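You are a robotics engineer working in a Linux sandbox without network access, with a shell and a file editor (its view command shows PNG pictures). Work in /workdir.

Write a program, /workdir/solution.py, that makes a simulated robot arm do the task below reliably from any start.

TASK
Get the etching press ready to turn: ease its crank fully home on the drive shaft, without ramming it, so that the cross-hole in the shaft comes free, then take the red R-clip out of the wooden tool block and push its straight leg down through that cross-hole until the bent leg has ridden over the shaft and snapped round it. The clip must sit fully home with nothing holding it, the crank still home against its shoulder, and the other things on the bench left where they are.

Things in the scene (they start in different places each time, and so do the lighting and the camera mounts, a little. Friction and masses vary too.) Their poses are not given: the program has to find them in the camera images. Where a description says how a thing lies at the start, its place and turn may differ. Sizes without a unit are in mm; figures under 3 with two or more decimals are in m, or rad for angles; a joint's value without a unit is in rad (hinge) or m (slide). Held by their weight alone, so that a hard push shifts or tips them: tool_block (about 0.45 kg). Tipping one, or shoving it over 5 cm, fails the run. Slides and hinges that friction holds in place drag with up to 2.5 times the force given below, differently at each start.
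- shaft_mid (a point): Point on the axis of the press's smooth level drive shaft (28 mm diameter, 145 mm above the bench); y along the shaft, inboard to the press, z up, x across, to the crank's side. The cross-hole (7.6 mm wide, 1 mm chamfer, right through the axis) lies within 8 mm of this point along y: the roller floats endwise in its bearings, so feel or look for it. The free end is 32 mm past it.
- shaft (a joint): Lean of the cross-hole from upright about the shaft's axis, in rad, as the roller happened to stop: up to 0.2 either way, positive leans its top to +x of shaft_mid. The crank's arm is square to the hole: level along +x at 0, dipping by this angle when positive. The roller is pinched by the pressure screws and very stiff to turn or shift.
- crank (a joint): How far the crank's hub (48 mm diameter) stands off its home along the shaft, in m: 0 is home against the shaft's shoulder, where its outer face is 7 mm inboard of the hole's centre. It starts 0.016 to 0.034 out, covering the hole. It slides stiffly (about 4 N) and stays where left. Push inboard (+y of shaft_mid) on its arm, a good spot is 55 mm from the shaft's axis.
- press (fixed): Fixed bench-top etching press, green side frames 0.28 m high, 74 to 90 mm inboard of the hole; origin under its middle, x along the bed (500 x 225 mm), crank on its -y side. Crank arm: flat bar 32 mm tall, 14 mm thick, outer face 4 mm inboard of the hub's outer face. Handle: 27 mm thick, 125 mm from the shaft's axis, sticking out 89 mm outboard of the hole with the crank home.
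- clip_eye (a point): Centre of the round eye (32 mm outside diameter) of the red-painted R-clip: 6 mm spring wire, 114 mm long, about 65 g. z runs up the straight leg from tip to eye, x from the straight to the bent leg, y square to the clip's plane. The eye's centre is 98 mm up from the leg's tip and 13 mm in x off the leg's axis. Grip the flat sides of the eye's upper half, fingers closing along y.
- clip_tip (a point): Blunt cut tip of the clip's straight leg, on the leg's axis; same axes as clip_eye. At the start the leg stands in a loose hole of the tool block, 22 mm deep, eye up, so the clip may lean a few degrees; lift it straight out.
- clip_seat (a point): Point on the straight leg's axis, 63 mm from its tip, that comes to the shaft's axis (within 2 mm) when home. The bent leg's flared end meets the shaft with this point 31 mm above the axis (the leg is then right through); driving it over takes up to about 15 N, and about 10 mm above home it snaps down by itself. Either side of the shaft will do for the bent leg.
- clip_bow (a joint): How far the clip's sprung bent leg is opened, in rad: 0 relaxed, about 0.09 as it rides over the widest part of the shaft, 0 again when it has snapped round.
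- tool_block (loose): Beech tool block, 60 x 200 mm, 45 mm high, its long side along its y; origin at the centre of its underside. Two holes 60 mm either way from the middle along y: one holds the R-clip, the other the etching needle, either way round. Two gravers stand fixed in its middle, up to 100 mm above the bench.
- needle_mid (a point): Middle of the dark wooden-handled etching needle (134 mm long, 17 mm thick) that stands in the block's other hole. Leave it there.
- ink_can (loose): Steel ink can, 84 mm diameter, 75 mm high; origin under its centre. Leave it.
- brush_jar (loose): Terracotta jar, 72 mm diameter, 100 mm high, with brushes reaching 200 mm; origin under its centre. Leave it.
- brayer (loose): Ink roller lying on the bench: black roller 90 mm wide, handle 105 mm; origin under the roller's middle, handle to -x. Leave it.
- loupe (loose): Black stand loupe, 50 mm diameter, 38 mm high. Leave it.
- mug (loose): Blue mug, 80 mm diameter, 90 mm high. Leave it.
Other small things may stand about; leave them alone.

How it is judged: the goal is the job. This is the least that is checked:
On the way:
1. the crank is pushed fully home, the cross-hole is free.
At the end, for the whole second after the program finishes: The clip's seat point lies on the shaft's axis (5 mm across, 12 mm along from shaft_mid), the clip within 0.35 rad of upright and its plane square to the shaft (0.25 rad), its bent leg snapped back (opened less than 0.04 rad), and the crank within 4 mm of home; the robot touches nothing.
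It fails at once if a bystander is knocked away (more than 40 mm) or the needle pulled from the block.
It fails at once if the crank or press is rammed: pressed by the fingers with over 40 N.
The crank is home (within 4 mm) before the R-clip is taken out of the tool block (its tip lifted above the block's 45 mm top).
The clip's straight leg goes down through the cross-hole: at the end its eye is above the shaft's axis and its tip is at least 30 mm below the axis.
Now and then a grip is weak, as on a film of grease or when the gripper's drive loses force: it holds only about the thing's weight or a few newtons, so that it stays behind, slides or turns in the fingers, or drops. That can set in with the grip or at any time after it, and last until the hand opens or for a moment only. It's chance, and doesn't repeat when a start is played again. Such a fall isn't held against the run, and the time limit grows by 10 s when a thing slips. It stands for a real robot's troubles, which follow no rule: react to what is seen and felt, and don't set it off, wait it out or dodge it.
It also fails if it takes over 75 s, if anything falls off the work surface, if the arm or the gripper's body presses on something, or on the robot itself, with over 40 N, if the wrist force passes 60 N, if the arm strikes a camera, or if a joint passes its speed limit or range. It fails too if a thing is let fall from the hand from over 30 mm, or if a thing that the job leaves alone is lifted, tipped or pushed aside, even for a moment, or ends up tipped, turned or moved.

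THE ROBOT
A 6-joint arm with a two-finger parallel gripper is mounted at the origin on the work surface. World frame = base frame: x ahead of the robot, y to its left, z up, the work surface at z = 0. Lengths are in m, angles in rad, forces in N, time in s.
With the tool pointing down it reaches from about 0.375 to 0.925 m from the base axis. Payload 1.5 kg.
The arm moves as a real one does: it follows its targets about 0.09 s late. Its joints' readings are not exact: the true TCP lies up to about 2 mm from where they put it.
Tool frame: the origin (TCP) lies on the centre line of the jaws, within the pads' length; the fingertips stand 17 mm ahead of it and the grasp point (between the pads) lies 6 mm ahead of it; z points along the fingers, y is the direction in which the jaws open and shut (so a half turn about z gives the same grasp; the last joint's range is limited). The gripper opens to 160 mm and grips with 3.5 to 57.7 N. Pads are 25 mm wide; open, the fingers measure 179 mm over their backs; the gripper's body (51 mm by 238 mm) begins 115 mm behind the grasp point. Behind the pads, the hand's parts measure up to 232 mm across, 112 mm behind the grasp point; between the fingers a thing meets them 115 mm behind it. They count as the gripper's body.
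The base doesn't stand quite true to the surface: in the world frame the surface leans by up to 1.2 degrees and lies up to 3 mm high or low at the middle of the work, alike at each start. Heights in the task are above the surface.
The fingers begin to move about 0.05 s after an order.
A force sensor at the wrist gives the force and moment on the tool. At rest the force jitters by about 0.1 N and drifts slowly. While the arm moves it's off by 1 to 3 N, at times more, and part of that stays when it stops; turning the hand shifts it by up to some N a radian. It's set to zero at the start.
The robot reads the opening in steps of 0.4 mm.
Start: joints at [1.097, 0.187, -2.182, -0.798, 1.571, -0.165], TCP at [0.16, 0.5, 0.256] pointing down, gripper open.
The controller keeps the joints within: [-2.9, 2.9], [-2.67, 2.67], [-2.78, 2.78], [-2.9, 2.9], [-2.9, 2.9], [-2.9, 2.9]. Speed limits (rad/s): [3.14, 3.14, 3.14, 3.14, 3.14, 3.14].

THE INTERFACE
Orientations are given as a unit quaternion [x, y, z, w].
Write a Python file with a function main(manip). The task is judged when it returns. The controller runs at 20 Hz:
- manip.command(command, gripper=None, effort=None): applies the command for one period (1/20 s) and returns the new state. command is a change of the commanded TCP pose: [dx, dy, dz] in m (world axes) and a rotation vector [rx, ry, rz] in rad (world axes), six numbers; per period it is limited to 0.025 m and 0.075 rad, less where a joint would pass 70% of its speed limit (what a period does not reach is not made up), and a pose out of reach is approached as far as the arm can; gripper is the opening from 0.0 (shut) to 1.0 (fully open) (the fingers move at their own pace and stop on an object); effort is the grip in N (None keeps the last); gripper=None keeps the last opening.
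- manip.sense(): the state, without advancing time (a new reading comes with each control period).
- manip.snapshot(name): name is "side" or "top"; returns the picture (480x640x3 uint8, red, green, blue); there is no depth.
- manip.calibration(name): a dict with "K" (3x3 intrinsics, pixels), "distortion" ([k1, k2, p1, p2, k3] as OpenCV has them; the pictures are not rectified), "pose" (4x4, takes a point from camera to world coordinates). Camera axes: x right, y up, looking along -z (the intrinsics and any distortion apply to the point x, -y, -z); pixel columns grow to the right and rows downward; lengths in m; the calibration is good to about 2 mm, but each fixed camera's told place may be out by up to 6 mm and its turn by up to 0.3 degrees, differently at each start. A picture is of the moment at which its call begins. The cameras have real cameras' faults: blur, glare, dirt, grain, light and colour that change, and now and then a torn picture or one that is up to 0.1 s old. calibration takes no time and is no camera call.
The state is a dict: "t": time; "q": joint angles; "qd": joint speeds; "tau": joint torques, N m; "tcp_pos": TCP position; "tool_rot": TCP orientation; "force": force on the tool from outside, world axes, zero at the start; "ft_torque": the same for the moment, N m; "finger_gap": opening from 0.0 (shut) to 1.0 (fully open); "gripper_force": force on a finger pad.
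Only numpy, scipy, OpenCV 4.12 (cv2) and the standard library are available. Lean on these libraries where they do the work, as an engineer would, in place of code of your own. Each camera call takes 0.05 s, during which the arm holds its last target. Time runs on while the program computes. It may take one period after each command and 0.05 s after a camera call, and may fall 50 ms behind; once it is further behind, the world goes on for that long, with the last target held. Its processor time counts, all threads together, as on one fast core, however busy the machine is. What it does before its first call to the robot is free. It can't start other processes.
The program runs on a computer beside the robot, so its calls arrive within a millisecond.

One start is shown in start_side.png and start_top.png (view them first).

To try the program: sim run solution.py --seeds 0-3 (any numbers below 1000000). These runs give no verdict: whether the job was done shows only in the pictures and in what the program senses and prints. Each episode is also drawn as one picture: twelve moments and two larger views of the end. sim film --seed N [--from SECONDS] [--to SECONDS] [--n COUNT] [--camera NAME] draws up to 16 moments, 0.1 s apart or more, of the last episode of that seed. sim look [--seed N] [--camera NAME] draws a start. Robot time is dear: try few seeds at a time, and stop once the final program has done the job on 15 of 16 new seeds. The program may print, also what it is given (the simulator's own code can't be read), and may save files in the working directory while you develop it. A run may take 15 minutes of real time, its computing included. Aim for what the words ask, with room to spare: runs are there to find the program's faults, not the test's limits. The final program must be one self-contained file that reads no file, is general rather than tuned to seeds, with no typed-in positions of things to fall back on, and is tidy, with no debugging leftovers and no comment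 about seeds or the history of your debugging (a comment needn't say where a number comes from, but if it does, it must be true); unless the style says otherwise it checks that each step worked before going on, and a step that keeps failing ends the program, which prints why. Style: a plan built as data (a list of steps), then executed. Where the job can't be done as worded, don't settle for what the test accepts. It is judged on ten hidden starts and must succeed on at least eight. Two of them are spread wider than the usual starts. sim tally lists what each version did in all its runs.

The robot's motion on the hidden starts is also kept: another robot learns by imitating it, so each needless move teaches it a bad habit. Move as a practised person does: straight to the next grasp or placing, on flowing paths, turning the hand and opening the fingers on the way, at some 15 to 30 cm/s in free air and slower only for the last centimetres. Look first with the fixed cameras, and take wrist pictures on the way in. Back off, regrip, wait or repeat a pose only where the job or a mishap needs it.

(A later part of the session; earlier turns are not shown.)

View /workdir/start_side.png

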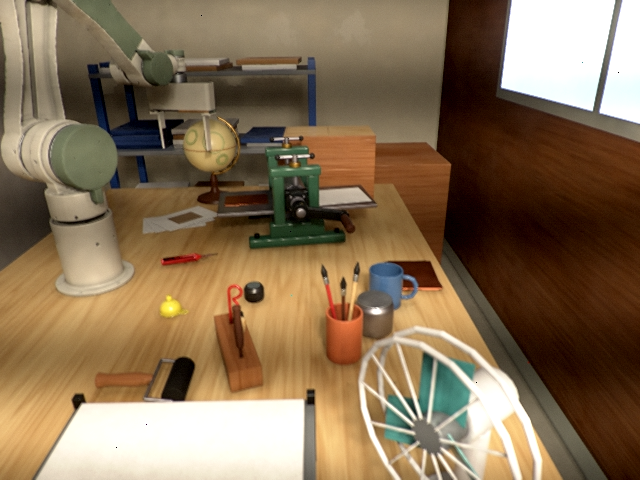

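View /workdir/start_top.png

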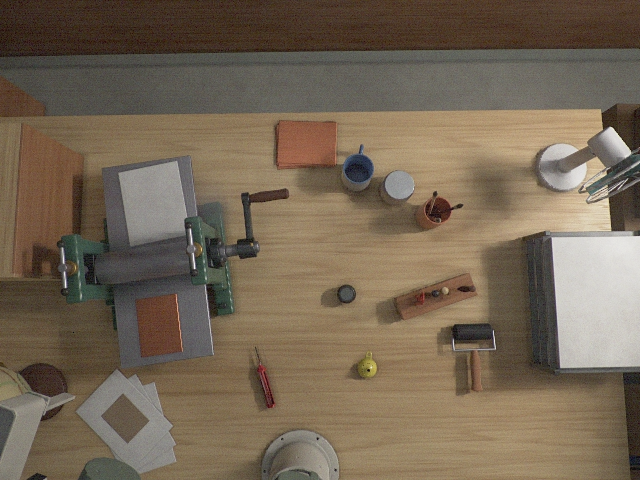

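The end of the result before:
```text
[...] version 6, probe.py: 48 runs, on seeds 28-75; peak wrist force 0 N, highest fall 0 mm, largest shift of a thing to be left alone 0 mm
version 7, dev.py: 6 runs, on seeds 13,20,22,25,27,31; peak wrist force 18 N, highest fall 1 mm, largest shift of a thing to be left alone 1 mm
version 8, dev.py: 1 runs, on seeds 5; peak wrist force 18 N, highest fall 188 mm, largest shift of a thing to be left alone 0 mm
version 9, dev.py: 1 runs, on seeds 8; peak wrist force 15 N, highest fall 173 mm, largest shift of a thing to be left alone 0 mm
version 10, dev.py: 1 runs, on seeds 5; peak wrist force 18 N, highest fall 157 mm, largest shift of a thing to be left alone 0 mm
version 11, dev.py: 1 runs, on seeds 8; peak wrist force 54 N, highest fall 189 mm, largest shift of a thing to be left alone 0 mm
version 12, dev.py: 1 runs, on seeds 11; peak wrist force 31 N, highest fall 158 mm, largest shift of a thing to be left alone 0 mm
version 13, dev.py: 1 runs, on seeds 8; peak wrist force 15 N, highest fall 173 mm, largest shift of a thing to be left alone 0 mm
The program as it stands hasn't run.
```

```bash
cd /workdir && cat -n solution.py | sed -n 275,336p; cat -n solution.py | sed -n 828,916p; cat an.py sm.py
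```

```text
   275	def clip_in_block(hole, yaw):
   276	    """A clip that stands in a hole of the block, leaning a little and turned within an eighth of a turn of `yaw`."""
   277	    leans = (-0.05, 0, 0.05)
   278	    return ClipModel(hole @ pose(-HOLE_DEPTH * Z), HOLE_DEPTH * Z, (0.004, 0.004, 0.001, 0.05, 0.05, 10),
   279	                     ([0], [0], [0], leans, leans, yaw + np.arange(-0.7, 0.8, 0.2)))
   280	
   281	
   282	def clip_in_hand(expected):
   283	    """A clip between the flat pads, which may have slid or turned in their plane."""
   284	    return ClipModel(expected, (0.01, 0, 0.055), (0.03, 1e-5, 0.02, 1e-4, 0.3, 1e-4),
   285	                     (np.arange(-0.03, 0.0301, 0.002), [0], np.arange(-0.018, 0.025, 0.003), [0],
   286	                      np.arange(-0.48, 0.481, 0.08), [0]))
   287	
   288	
   289	def clip_in_shaft(shaft):
   290	    """A clip whose leg is some way down the cross-hole, its bent leg to either side."""
   291	    return ClipModel(shaft @ pose(-SEAT * Z), SEAT * Z, (0.001, 1e-4, 0.1, 1e-3, 0.05, 10),
   292	                     ([0], [0], np.arange(-0.004, 0.05, 0.002), [0], (-0.05, 0, 0.05), (0, np.pi)))
   293	
   294	
   295	def clip_on_bench(spot, side):
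   296	    """A clip lying on one side or the other (+1 or -1), turned any way, its middle near a spot on the bench."""
   297	    middle, shifts = WIRE.mean(0), np.arange(-0.015, 0.0151, 0.003)
   298	    return ClipModel(spot @ pose(3 * MM * Z, side * X * np.pi / 2) @ pose(-middle), middle,
   299	                     (0.05, 1e-5, 0.05, 1e-4, 10, 1e-4), (shifts, [0], shifts, [0], np.arange(-np.pi, np.pi, 0.12), [0]))
   300	
   301	
   302	# ------------------------------------------------------------------ finding the press and the block
   303	
   304	class Scene:
   305	    """Poses of bench, press, crank and block, and the cameras' errors, fitted together to both pictures' edges."""
   306	
   307	    BENCH, PRESS, LEAN, FLOAT, CRANK, BLOCK = slice(0, 3), slice(3, 6), 6, 7, 8, slice(9, 12)
   308	    CAMERA = {"top": slice(12, 18), "side": slice(18, 24)}
   309	    SPREAD = np.array([0.003, 0.012, 0.012, 9, 9, 9, 9, 0.008, 9, 9, 9, 9] + 2 * (3 * [0.003] + 3 * [0.002]))
   310	    Match = namedtuple("Match", "camera link points normals edges weights")
   311	
   312	    def __init__(self, cameras, images):
   313	        self.cameras, self.images = cameras, images
   314	        self.matches = []
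   315	        self.felt_face = None
   316	        self.adopt(np.zeros(24))
   317	
   318	    def adopt(self, state):
   319	        """Take on a state. Shaft and crank have their origin at the hole's centre (the crank when it is home)."""
   320	        self.state = state.copy()
   321	        for name, camera in self.cameras.items():
   322	            camera.correct(state[self.CAMERA[name]])
   323	        height, roll, pitch = state[self.BENCH]
   324	        bench = pose((0.55, 0, height), (roll, pitch, 0)) @ pose((-0.55, 0, 0))
   325	        press, block = (bench @ pose((x, y, 0), Z * yaw) for x, y, yaw in (state[self.PRESS], state[self.BLOCK]))
   326	        shaft, crank = (press @ pose(SHAFT_MID + Y * state[k], Y * state[self.LEAN]) for k in (self.FLOAT, self.CRANK))
   327	        self.links = {"robot": ROBOT_BASE, "bench": bench, "press": press,
   328	                      "shaft": shaft, "crank": crank, "block": block}
   329	
   330	    def set(self, index, value):
   331	        self.state[index] = value
   332	        self.adopt(self.state)
   333	
   334	    def sight_lines(self, camera, points, solids):
   335	        """For each solid and world point: whether the sight line meets the solid before the point, and at all."""
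   336	        before, at_all = [], []
   828	                        Leg(at_height(grasp, height), FAST, OPEN), Leg(pose(0.025 * Z) @ grasp, FAST), Leg(grasp, SLOW)])
   829	
   830	    def grip_clip(self):
   831	        """A light grip lets the clip square itself up between the pads, and spares the block."""
   832	        self.close_on(self.block_grasp()[1], LIGHT)
   833	
   834	    def carry_clip(self):
   835	        """Draw the clip straight out of the block, tighten the grip and bring it over the hole."""
   836	        start, hover, height = self.arm.target, self.over_hole(HOVER), CLEAR + GRASP[2, 3]
   837	
   838	        def grip_failing():
   839	            leg_in_block = self.arm.target[2, 3] - start[2, 3] < HOLE_DEPTH / 2
   840	            return self.empty_handed() or (leg_in_block and self.arm.state["gripper_force"] < FAILING)
   841	
   842	        legs = [Leg(pose(rise * Z) @ start, speed) for rise, speed in ((0.008, 0.04), (0.024, 0.07), (0.05, 0.15))]
   843	        legs += [Leg(at_height(start, height - 0.04), FAST, effort=FIRM),
   844	                 Leg(at_height(pose(0.12 * (hover[:3, 3] - start[:3, 3])) @ start, height), FAST, effort=FIRM),
   845	                 Leg(self.over_hole(HOVER + 0.03), FAST), Leg(hover, 0.15)]
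   846	        arrived = self.arm.glide(legs, stop=grip_failing)
   847	        self.check_held()
   848	        if not arrived:
   849	            raise Failure("the grip is too weak to carry the clip")
   850	
   851	    def aim_clip(self):
   852	        self.arm.settle()
   853	        self.check_held()
   854	        self.see_in_hand()
   855	        self.zero = self.arm.force
   856	        self.arm.glide([Leg(self.over_hole(SHAFT_RADIUS + 5 * MM), 0.06)], smoothing=0.1)
   857	        self.check_held()
   858	
   859	    def thread_leg(self):
   860	        """Lower the tip into the hole; if it lands beside it, feel for the hole in a widening spiral."""
   861	        aim, angle, searching = np.zeros(2), 0.0, False
   862	        for _ in range(260):
   863	            tip, load = self.tip(), self.load()
   864	            if tip[2] < SHAFT_RADIUS - 6 * MM and load[2] < 1.0:
   865	                return
   866	            if tip[2] < -2 * MM:
   867	                raise Failure("the clip gives way between the fingers")
   868	            searching |= load[2] > 1.5
   869	            if tip[2] < SHAFT_RADIUS - 4 * MM:
   870	                sideways = 6e-5 * load[:2]
   871	            else:
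   872	                if searching and load[2] > 0.7:
   873	                    radius = 0.6 * MM + 1.5 * MM * angle / (2 * np.pi)
   874	                    if radius > 5.5 * MM:
   875	                        break
   876	                    angle += min(0.6 * MM / radius, 0.5)
   877	                    aim = np.minimum(radius * np.array([np.cos(angle), np.sin(angle)]), (1, 3.5 * MM))
   878	                sideways = np.clip(0.25 * (aim - tip[:2]), -0.8 * MM, 0.8 * MM)
   879	            self.nudge(np.r_[sideways, np.clip((load[2] - 2.5) * (1.2e-4 if load[2] > 0.7 else 2.8e-4), -1, 0.5 * MM)])
   880	        raise Failure("the tip does not find the hole")
   881	
   882	    def drive_home(self):
   883	        """Push the leg through and the bent leg over the shaft. A clip that sits badly in the hand only goes part way."""
   884	        tool = inv(self.held)
   885	        well_held = -tool[2, 2] > np.cos(0.15) and np.linalg.norm(tool[:3, 3] - GRASP[:3, 3]) < 8 * MM
   886	        goal = min(SEAT, tool[2, 3] - FINGERTIP - HUB_RADIUS - 4 * MM) if well_held else FLARE - 3 * MM
   887	        speed, peak = 0.015, 0.0
   888	        for _ in range(140):
   889	            depth, load = -self.tip()[2], self.load()
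   890	            peak = max(peak, load[2])
   891	            ahead = depth + speed * LAG
   892	            if ahead > goal or (depth > goal - 5 * MM and load[2] > 8):
   893	                break
   894	            if load[2] > 28:
   895	                raise Failure("the clip jams on the shaft")
   896	            wanted = 0.06 if ahead < FLARE - 6 * MM else 0.035 if depth < goal - 8 * MM else 0.02
   897	            speed = min(speed + 0.012, wanted * np.clip(1 - load[2] / 36, 0, 1))
   898	            self.nudge(np.r_[(5e-5 if depth < FLARE else 1e-5) * load[:2], -speed * PERIOD])
   899	        else:
   900	            raise Failure("the clip does not go down")
   901	        self.arm.settle()
   902	        snapped = peak > 5 and self.load()[2] < 0.5 * peak
   903	        if not snapped and not self.see_in_shaft():
   904	            raise Failure("the clip's leg is not in the hole")
   905	
   906	    def let_go(self):
   907	        self.open_by(16 * MM)
   908	        self.arm.glide([Leg(self.arm.target @ pose(-0.06 * Z), 0.18)], smoothing=0.1)
   909	
   910	    def check_seated(self):
   911	        if not self.see_in_shaft():
   912	            raise ClipLost("the clip is not on the shaft")
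   913	        proud = apply(inv(self.shaft) @ self.threaded, SEAT * Z)[2]
   914	        if proud > 5 * MM:
   915	            raise Failure(f"the clip stands {proud / MM:.0f} mm proud")
   916	
from off import *
def loadrun(k):
    f=f'runs/{k}.pkl';d=pickle.load(open(f,'rb'));fk=Fake(f);cams={c:Camera(fk,c) for c in('top','side')}
    sc=Scene(cams,{});sc.adopt(d['ev'][-1][2]);return d,sc
def tool(s):return pose(s['tcp_pos'],Rotation.from_quat(s['tool_rot']).as_rotvec())
def pic(sc,ims,name='side'):
    sc.cameras[name].manip.q[name]=list(ims);return sc.cameras[name].picture()
if __name__=='__main__':
    d,sc=loadrun(sys.argv[1]);S=sc.links['shaft'];held=None;ev=d['ev']
    for k,(tag,T,s) in enumerate(d['log']):
        if tag[:4] in sys.argv[2:]:
            e=[e for e in ev if e[1]>=s['t']-1e-6][0];P=tool(s)
            tip=(inv(S)@P@(e[3] if e[3] is not None else np.eye(4)))[:3,3]
            print(tag[:6],'%.2f'%s['t'],'tcp',s['tcp_pos']*1e3,'tip',tip*1e3,'err',(s['tcp_pos']-T[:3,3])*1e3,'F',s['force']@S[:3,:3],'M',s['ft_torque']@S[:3,:3]*100,'g %.1f %.0f'%(s['finger_gap']*160,s['gripper_force']))
from an import *
import os
T=[]
for f in (sorted(glob.glob('runs/*.pkl'),key=os.path.getmtime)[-int(sys.argv[1]):]):
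    k=f[5:-4];d,sc=loadrun(k);S=sc.links['shaft'];ev={e[0]:e for e in d['ev']};L=d['log']
    if 'aim_clip' not in ev: print(k,'no aim');continue
    held=ev['aim_clip'][3];sel=lambda t:[l for l in L if l[0]==t]
    th=sel('thread_leg')+sel('drive_home');tips=np.array([(inv(S)@tool(l[2])@held)[:3,3] for l in th])*1e3
    F=np.array([l[2]['force']@S[:3,:3] for l in th]);M=np.array([l[2]['ft_torque']@S[:3,:3] for l in th]);F-=F[:4].mean(0);M-=M[:4].mean(0)
    e=(tips[:,2]<14)&(tips[:,2]>6);m=(tips[:,2]<-12)&(tips[:,2]>-26)
    g=sel('grip_clip');c=sel('carry_clip')
    print(k,'felt dy %.1f'%((ev['push_crank'][2][7]-ev['survey'][2][7])*1e3+1e3*(ev['push_crank'][2][4]-ev['survey'][2][4])),'held',apply(inv(held),[0,0,0])*1e3,'%.0f'%(held[0,2]*1e3),'entry Fz %.1f'%F[e,2].max(),'Flat',np.array([-M[e,1].mean(),M[e,0].mean()])/.33,'deep tip',tips[m,:2].mean(0),np.array([-M[m,1].mean(),M[m,0].mean()])/.33,'peak %.1f'%F[:,2].max(),'gripF',g[-1][2]['force']-g[0][2]['force'],'minG %.0f'%min(l[2]['gripper_force'] for l in c+th))
    hv=[p for p in d['pics'] if p[0]=='aim_clip'][-3:];en=d['pics'][-3:]
    T.append(np.hstack([draw(sc,'side',S[:3,3]+[0,0,.075],20,32,6,apply(tool(hv[0][2])@held,WIRE[::4]),pic(sc,[p[3] for p in hv])),draw(sc,'side',S[:3,3],20,32,6,apply(S@pose(-SEAT*Z),WIRE[::4]),pic(sc,[p[3] for p in en]))]))
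sheet(T,4,'pics/a.png')
```

```bash
cd /workdir && python3 an.py 14316 pinc | cut -c1-230 | awk 'NR>60' | head -90
```

```text
pinch_ 31.32 tcp [ 572.  -134.4   26.1] tip [-101.1 -199.1  -62.3] err [-0.4  0.1 -0. ] F [0.2 0.3 0.1] M [-56.2 -61.8   1.5] g 51.8 0
pinch_ 31.37 tcp [ 572.1 -134.5   25.9] tip [-101.  -199.2  -62.5] err [-0.3 -0.  -0. ] F [0.3 0.5 0.3] M [-55.3 -61.4   1.1] g 51.8 0
pinch_ 31.42 tcp [ 572.1 -134.5   25.9] tip [-101.  -199.2  -62.5] err [-0.2 -0.  -0. ] F [0.2 0.4 0.2] M [-55.4 -60.7   1.5] g 51.8 0
pinch_ 31.47 tcp [ 572.2 -134.5   25.9] tip [-100.9 -199.2  -62.5] err [-0.2 -0.  -0. ] F [0.2 0.5 0.2] M [-54.6 -60.3   1.5] g 51.8 0
pinch_ 31.52 tcp [ 572.3 -134.6   25.9] tip [-100.9 -199.2  -62.6] err [-0.1 -0.1  0.2] F [0.3 0.6 0.3] M [-54.2 -60.    1.7] g 51.8 0
pinch_ 31.57 tcp [ 572.3 -134.6   25.6] tip [-100.8 -199.3  -62.9] err [-0.  -0.1  0.3] F [0.6 0.4 0.5] M [-55.3 -61.    1.8] g 51.8 0
pinch_ 31.62 tcp [ 572.2 -134.5   25.2] tip [-101.  -199.2  -63.3] err [-0.2 -0.   0.1] F [0.4 0.7 0.3] M [-55.2 -60.2   1.1] g 51.8 0
pinch_ 31.67 tcp [ 572.1 -134.5   24.7] tip [-101.1 -199.2  -63.7] err [-0.3  0.  -0. ] F [0.2 0.7 0.2] M [-54.8 -60.7   1.8] g 51.8 0
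pinch_ 31.72 tcp [ 572.  -134.5   24.3] tip [-101.1 -199.1  -64.1] err [-0.3  0.  -0.1] F [0.1 0.7 0.2] M [-54.7 -60.8   1.5] g 51.8 0
pinch_ 31.77 tcp [ 572.1 -134.5   24. ] tip [-101.1 -199.1  -64.4] err [-0.3  0.  -0.2] F [0.3 0.6 0.3] M [-55.3 -60.8   1. ] g 51.8 0
pinch_ 31.82 tcp [ 572.  -134.5   23.6] tip [-101.1 -199.1  -64.8] err [-0.3  0.  -0.2] F [0.3 0.6 0.3] M [-55.7 -60.7   1.5] g 51.8 0
pinch_ 31.87 tcp [ 572.  -134.5   23.3] tip [-101.2 -199.1  -65.1] err [-0.3  0.  -0.2] F [0.2 0.3 0.3] M [-55.3 -60.8   1.3] g 51.8 0
pinch_ 31.92 tcp [ 572.  -134.4   23. ] tip [-101.2 -199.1  -65.4] err [-0.4  0.1 -0.3] F [0.3 0.5 0.3] M [-55.  -60.5   1. ] g 51.8 0
pinch_ 31.97 tcp [ 571.9 -134.4   22.6] tip [-101.3 -199.1  -65.7] err [-0.5  0.1 -0.3] F [0.3 0.6 0.1] M [-55.  -60.5   1.9] g 51.8 0
pinch_ 32.02 tcp [ 571.9 -134.4   22.3] tip [-101.3 -199.1  -66. ] err [-0.5  0.1 -0.3] F [0.3 0.5 0.2] M [-54.6 -60.6   1.8] g 51.8 0
pinch_ 32.07 tcp [ 571.9 -134.4   22. ] tip [-101.3 -199.1  -66.4] err [-0.5  0.1 -0.3] F [0.3 0.4 0.2] M [-55.5 -60.9   1.2] g 51.8 0
pinch_ 32.12 tcp [ 571.9 -134.4   21.8] tip [-101.3 -199.1  -66.6] err [-0.4  0.1 -0.3] F [0.3 0.5 0. ] M [-56.  -60.7   1.3] g 51.8 0
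pinch_ 32.17 tcp [ 571.9 -134.4   21.4] tip [-101.3 -199.1  -66.9] err [-0.4  0.1 -0.3] F [0.1 0.5 0.2] M [-55.5 -60.8   2. ] g 51.8 0
pinch_ 32.22 tcp [ 571.9 -134.4   21.1] tip [-101.3 -199.1  -67.2] err [-0.4  0.1 -0.3] F [0.2 0.4 0.5] M [-54.7 -59.7   1.3] g 51.8 0
pinch_ 32.27 tcp [ 571.9 -134.4   20.8] tip [-101.4 -199.   -67.5] err [-0.5  0.1 -0.3] F [0.3 0.5 0.3] M [-54.8 -60.3   1.4] g 51.8 0
pinch_ 32.32 tcp [ 571.9 -134.4   20.5] tip [-101.4 -199.   -67.9] err [-0.5  0.1 -0.3] F [0.3 0.5 0.3] M [-56.2 -60.7   1.3] g 51.8 0
pinch_ 32.37 tcp [ 571.9 -134.4   20.2] tip [-101.4 -199.   -68.1] err [-0.5  0.1 -0.3] F [0.2 0.5 0.2] M [-54.9 -60.5   1.5] g 51.8 0
pinch_ 32.42 tcp [ 571.9 -134.4   19.9] tip [-101.4 -199.   -68.4] err [-0.5  0.1 -0.3] F [0.2 0.5 0.2] M [-55.3 -60.5   1. ] g 51.8 0
pinch_ 32.47 tcp [ 571.9 -134.4   19.6] tip [-101.4 -199.   -68.7] err [-0.5  0.1 -0.3] F [0.1 0.4 0.2] M [-55.3 -60.4   1.5] g 51.8 0
pinch_ 32.52 tcp [ 571.9 -134.4   19.3] tip [-101.5 -199.   -69. ] err [-0.5  0.1 -0.3] F [0.2 0.6 0.4] M [-52.7 -58.7   2. ] g 51.8 0
pinch_ 32.57 tcp [ 571.9 -134.4   19.2] tip [-101.4 -199.1  -69.2] err [-0.4  0.1 -0.2] F [-0.1  0.5  2.4] M [-27.9 -29.4   5.9] g 51.8 1
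pinch_ 32.62 tcp [ 571.9 -134.4   19.1] tip [-101.4 -199.1  -69.3] err [-0.4  0.1  0. ] F [-0.7  0.7  4.2] M [-6.8 -1.9  7.3] g 51.8 2
pinch_ 32.67 tcp [ 572.  -134.4   19.1] tip [-101.4 -199.1  -69.3] err [-0.4  0.1 -0.3] F [-0.7  0.8  4.6] M [-4.7  2.8  8.5] g 51.8 2
pinch_ 32.72 tcp [ 572.  -134.4   19.1] tip [-101.4 -199.1  -69.3] err [-0.4  0.1 -0.6] F [-0.7  0.6  4.3] M [-6.   0.8  8.2] g 51.8 2
pinch_ 32.77 tcp [ 571.9 -134.4   19.1] tip [-101.4 -199.1  -69.3] err [-0.4  0.1 -0.9] F [-0.8  0.5  4.4] M [-4.9  2.4  8.8] g 51.8 2
pinch_ 32.82 tcp [ 572.  -134.4   19.1] tip [-101.4 -199.1  -69.3] err [-0.4  0.1 -1.2] F [-0.6  0.6  3.9] M [-9.4 -4.6  8.4] g 51.8 2
pinch_ 32.87 tcp [ 572.  -134.4   19.2] tip [-101.4 -199.1  -69.2] err [-0.4  0.1 -1.4] F [-0.4  0.6  2.2] M [-27.9 -26.7   6. ] g 51.8 1
pinch_ 32.92 tcp [ 571.9 -134.4   19.3] tip [-101.4 -199.   -69.1] err [-0.4  0.1 -1.5] F [0.  0.5 0.6] M [-50.5 -54.6   3.1] g 51.8 0
pinch_ 32.97 tcp [ 571.8 -134.4   19.6] tip [-101.5 -199.   -68.8] err [-0.5  0.1 -1.6] F [0.1 0.4 0.1] M [-55.4 -60.5   0.9] g 51.8 0
pinch_ 33.02 tcp [ 571.7 -134.3   20. ] tip [-101.6 -198.9  -68.4] err [-0.6  0.2 -1.5] F [0.1 0.5 0.3] M [-55.3 -60.4   1.8] g 51.8 0
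pinch_ 33.07 tcp [ 571.8 -134.3   20.4] tip [-101.4 -199.   -68. ] err [-0.5  0.2 -1.1] F [0.  0.6 0.3] M [-55.2 -60.5   2. ] g 51.8 0
pinch_ 33.12 tcp [ 572.  -134.4   20.6] tip [-101.3 -199.   -67.8] err [-0.4  0.1 -0.8] F [0.3 0.6 0.4] M [-55.2 -60.8   1.4] g 51.8 0
pinch_ 33.17 tcp [ 571.9 -134.4   20.7] tip [-101.4 -199.   -67.7] err [-0.5  0.1 -0.8] F [0.2 0.5 0.2] M [-55.2 -60.5   1.7] g 51.8 0
pinch_ 33.22 tcp [ 571.8 -134.3   20.7] tip [-101.5 -199.   -67.7] err [-0.6  0.2 -0.8] F [0.1 0.5 0.2] M [-55.6 -61.    1.2] g 47.6 0
pinch_ 33.27 tcp [ 571.8 -134.3   20.7] tip [-101.5 -198.9  -67.7] err [-0.6  0.2 -0.8] F [0.1 0.5 0. ] M [-55.3 -61.2   0.8] g 39.6 0
pinch_ 33.32 tcp [ 571.8 -134.3   20.7] tip [-101.5 -198.9  -67.6] err [-0.6  0.2 -0.7] F [0.4 0.2 3.2] M [-29.9 -26.2   1.2] g 30.1 20
pinch_ 33.37 tcp [ 571.9 -134.3   21.1] tip [-101.3 -198.9  -67.3] err [-0.4  0.2 -0.4] F [0.  0.8 1.6] M [-37.1 -41.9  -2. ] g 28.6 34
pinch_ 33.42 tcp [ 572.1 -134.1   21.2] tip [-101.1 -198.8  -67.2] err [-0.3  0.4 -0.3] F [0.2 1.4 3.3] M [-11.7 -23.   -9.9] g 27.8 34
pinch_ 33.47 tcp [ 572.9 -132.3   21.8] tip [ -99.8 -196.8  -66.5] err [0.6 2.2 0.4] F [ 0.8 12.3  1.3] M [  55.8  -72.2 -119.6] g 19.8 1
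pinch_ 33.52 tcp [ 572.5 -134.6   21.7] tip [-100.9 -199.2  -66.9] err [ 0.1 -0.1  0.2] F [1.2 0.2 1.9] M [-55.5 -42.7   6.5] g 6.9 0
pinch_ 33.57 tcp [ 571.7 -134.2   21.3] tip [-101.4 -198.8  -67.1] err [-0.6  0.3 -0.2] F [0.5 1.  5.7] M [ 16.8  -1.2 -11.4] g 2.7 18
pinch_ 33.62 tcp [ 571.9 -134.5   21.9] tip [-101.3 -199.1  -66.5] err [-0.5 -0.   0.4] F [-1.7  0.7  8.1] M [30.9 60.7 12.8] g 1.1 8
pinch_ 33.67 tcp [ 572.4 -134.3   22.1] tip [-100.8 -199.   -66.4] err [0.1 0.2 0.7] F [-0.2  0.8 10.3] M [46.5 78.7 10.4] g 0.4 6
pinch_ 33.72 tcp [ 572.4 -134.3   22.2] tip [-100.9 -199.   -66.3] err [0.  0.2 0.8] F [-0.5  1.   9.7] M [50.7 63.8  1.6] g 0.4 6
pinch_ 55.91 tcp [159.8 499.9 334.6] tip [-373.1  366.6  131.6] err [-0.2 -0.1 -0.4] F [-0.   0.  -0.1] M [-1.6  0.6  0.2] g 30.1 0
pinch_ 55.96 tcp [159.7 499.9 334.5] tip [-373.2  366.7  131.6] err [-0.3 -0.1 -0.5] F [-0.  -0.1  0.1] M [-0.6  1.   0.2] g 34.3 0
pinch_ 56.01 tcp [159.7 499.9 334.5] tip [-373.2  366.6  131.6] err [-0.4  0.1 -0.5] F [0.1 0.1 0.2] M [-0.5  0.9  0.1] g 42.7 0
pinch_ 56.06 tcp [159.6 499.8 334.4] tip [-373.3  366.5  131.5] err [-0.9  0.6 -0.6] F [ 0.1 -0.2  0.3] M [-1.5  0.6  0.1] g 48.8 0
pinch_ 56.11 tcp [159.6 499.4 334.3] tip [-373.6  366.1  131.4] err [-1.8  1.5 -0.7] F [-0.7  0.6 -0. ] M [4.8 6.3 0.1] g 50.7 0
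pinch_ 56.16 tcp [160.7 498.  334.3] tip [-373.1  364.7  131.5] err [-2.1  2.4 -0.7] F [-0.1  0.8  0.4] M [5.5 2.3 0. ] g 51.4 0
pinch_ 56.21 tcp [162.3 495.5 334.4] tip [-372.6  362.   131.6] err [-2.8  3.4 -0.6] F [-0.4  0.9  0.9] M [ 8.   4.5 -0.1] g 51.8 0
pinch_ 56.26 tcp [164.9 491.2 334.3] tip [-371.7  357.6  131.6] err [-3.5  4.2 -0.7] F [-0.6  1.   0.7] M [ 8.4  4.9 -0.2] g 51.8 0
pinch_ 56.31 tcp [168.6 485.3 334.2] tip [-370.4  351.5  131.7] err [-4.1  5.  -0.8] F [-1.1  0.8  0.6] M [ 7.9  3.7 -0.2] g 51.8 0
pinch_ 56.36 tcp [173.3 477.9 334.2] tip [-368.5  343.9  131.9] err [-4.7  5.9 -0.8] F [-0.2  0.2  1.1] M [ 6.1  1.7 -0.1] g 51.8 0
pinch_ 56.41 tcp [178.9 469.3 334.4] tip [-366.3  335.1  132.2] err [-5.2  6.7 -0.6] F [-0.8  0.2  0.8] M [ 6.9 -0.2  0.4] g 51.8 0
pinch_ 56.46 tcp [185.4 459.5 334.6] tip [-363.7  325.1  132.7] err [-5.5  7.4 -0.4] F [-0.7  0.9  1.3] M [ 5.1 -3.3 -0.4] g 51.8 0
pinch_ 56.51 tcp [192.4 448.8 334.7] tip [-360.9  314.3  133.2] err [-5.6  7.8 -0.3] F [-0.4  1.2  1.7] M [ 3.5 -5.7  0.3] g 51.8 0
pinch_ 56.56 tcp [199.8 437.4 334.9] tip [-357.8  303.   133.8] err [-5.7  8.  -0.1] F [-0.9  0.3  0.3] M [ 2.6 -8.1  0.2] g 51.8 0
pinch_ 56.61 tcp [207.4 425.7 335.1] tip [-354.7  291.5  134.4] err [-5.7  8.1  0.1] F [-0.6  0.5  0.2] M [  1.  -10.    0.4] g 51.8 0
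pinch_ 56.66 tcp [215.1 413.9 335.2] tip [-351.5  279.9  135. ] err [-5.5  8.   0.2] F [0.6 0.1 0.7] M [  0.1 -12.5   0.1] g 51.8 0
pinch_ 56.71 tcp [222.8 402.1 335.3] tip [-348.3  268.5  135.7] err [-5.5  8.   0.3] F [0.7 0.3 0.4] M [ -0.  -14.6   0.1] g 51.8 0
pinch_ 56.76 tcp [230.4 390.3 335.4] tip [-345.1  257.2  136.3] err [-5.4  7.9  0.4] F [0.2 0.5 0.3] M [ -0.1 -17.6   0.2] g 51.8 0
pinch_ 56.81 tcp [238.1 378.5 335.4] tip [-341.9  246.   137. ] err [-5.4  7.9  0.4] F [ 0.9 -1.  -0.6] M [ -0.2 -18.9  -0.6] g 51.8 0
pinch_ 56.86 tcp [245.6 366.7 335.5] tip [-338.6  234.9  137.7] err [-5.4  7.9  0.5] F [ 1.  -0.5 -0.4] M [ -0.3 -21.    0.1] g 51.8 0
pinch_ 56.91 tcp [253.1 354.8 335.3] tip [-335.4  223.8  138.3] err [-5.5  7.7  0.3] F [ 0.  -0.4  0. ] M [ -0.6 -24.3  -0.1] g 51.8 0
pinch_ 56.96 tcp [260.2 342.7 334.7] tip [-332.5  212.6  138.6] err [-6.   7.4 -0.3] F [ 0.1 -0.3 -1.3] M [ -2.  -23.1  -0.4] g 51.8 0
pinch_ 57.01 tcp [267.6 330.8 334.5] tip [-329.3  201.7  139.2] err [-6.2  7.3 -0.5] F [ 0.2  0.2 -0.8] M [ -2.6 -25.6   0.2] g 51.8 0
pinch_ 57.06 tcp [275.3 319.1 334.6] tip [-325.6  191.1  140.1] err [-6.1  7.4 -0.4] F [-0.6  0.3  0.1] M [ -2.8 -27.9  -0.5] g 51.8 0
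pinch_ 57.11 tcp [282.9 307.4 334.7] tip [-321.8  180.6  141. ] err [-6.   7.4 -0.3] F [-0.1 -0.1  0.4] M [ -3.4 -30.6  -0.1] g 51.8 0
pinch_ 57.16 tcp [290.5 295.7 334.8] tip [-318.   170.1  142. ] err [-6.   7.5 -0.2] F [ 0.7 -0.2  0.4] M [ -3.4 -32.7  -0.2] g 51.8 0
pinch_ 57.21 tcp [298.  283.8 334.9] tip [-314.3  159.7  143. ] err [-6.1  7.4 -0.1] F [0.3 0.3 0.6] M [ -6.6 -34.1  -0. ] g 51.8 0
pinch_ 57.26 tcp [305.6 272.2 335.2] tip [-310.2  149.5  144.2] err [-6.1  7.5  0.2] F [ 0.6  0.4 -0.5] M [ -4.8 -34.2  -0.9] g 51.8 0
pinch_ 57.31 tcp [313.3 260.4 335.4] tip [-306.1  139.2  145.2] err [-6.   7.6  0.4] F [0.8 0.3 0.2] M [ -8.3 -36.9  -0.3] g 51.8 0
pinch_ 57.36 tcp [320.8 248.7 335.3] tip [-302.   129.1  146.2] err [-6.   7.6  0.3] F [ 0.3  0.3 -0.2] M [ -7.9 -38.1  -0.5] g 51.8 0
pinch_ 57.41 tcp [328.4 236.9 335.3] tip [-297.8  119.   147.2] err [-6.1  7.6  0.3] F [ 0.3 -0.2  0.5] M [ -8.9 -39.3  -0.4] g 51.8 0
pinch_ 57.46 tcp [335.9 225.2 335.3] tip [-293.5  109.   148.2] err [-6.1  7.6  0.3] F [-0.1 -0.3 -0.3] M [ -9.3 -41.6  -0. ] g 51.8 0
pinch_ 57.51 tcp [343.5 213.5 335.3] tip [-289.    99.2  149.2] err [-6.1  7.7  0.3] F [ 0.2 -0.6 -0.4] M [-11.2 -43.1  -0. ] g 51.8 0
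pinch_ 57.56 tcp [351.1 201.9 335.2] tip [-284.5   89.5  150.2] err [-6.1  7.9  0.2] F [ 0.5 -0.4 -0.6] M [-11.7 -44.5  -0. ] g 51.8 0
pinch_ 57.61 tcp [358.7 190.2 335.2] tip [-279.8   79.6  151.2] err [-6.1  7.9  0.2] F [-0.   0.7  0.3] M [-13.5 -45.9   0. ] g 51.8 0
pinch_ 57.66 tcp [366.2 178.4 335.2] tip [-275.    69.9  152.3] err [-6.1  7.9  0.2] F [ 0.5 -0.1  0.6] M [-13.9 -47.3   0.2] g 51.8 0
pinch_ 57.71 tcp [373.8 166.7 335.1] tip [-270.1   60.2  153.3] err [-6.1  7.9  0.1] F [0.5 0.2 0.8] M [-15.5 -48.5  -0.6] g 51.8 0
pinch_ 57.76 tcp [381.4 154.9 335.1] tip [-265.    50.5  154.4] err [-6.1  8.   0.1] F [0.7 0.5 1.5] M [-17.8 -49.6   0.1] g 51.8 0
pinch_ 57.81 tcp [389.  143.2 335. ] tip [-259.9   40.9  155.4] err [-6.1  8.   0. ] F [-0.3  0.4  0.6] M [-18.3 -51.   -0.5] g 51.8 0
pinch_ 57.86 tcp [396.6 131.4 335. ] tip [-254.6   31.3  156.4] err [-6.  8. -0.] F [ 0.9 -0.5  0.2] M [-20.2 -51.4  -0. ] g 51.8 0
pinch_ 57.91 tcp [404.2 119.7 334.9] tip [-249.2   21.8  157.5] err [-6.1  8.  -0.1] F [ 0.7 -0.4 -0.2] M [-21.9 -53.2  -0.2] g 51.8 0
```

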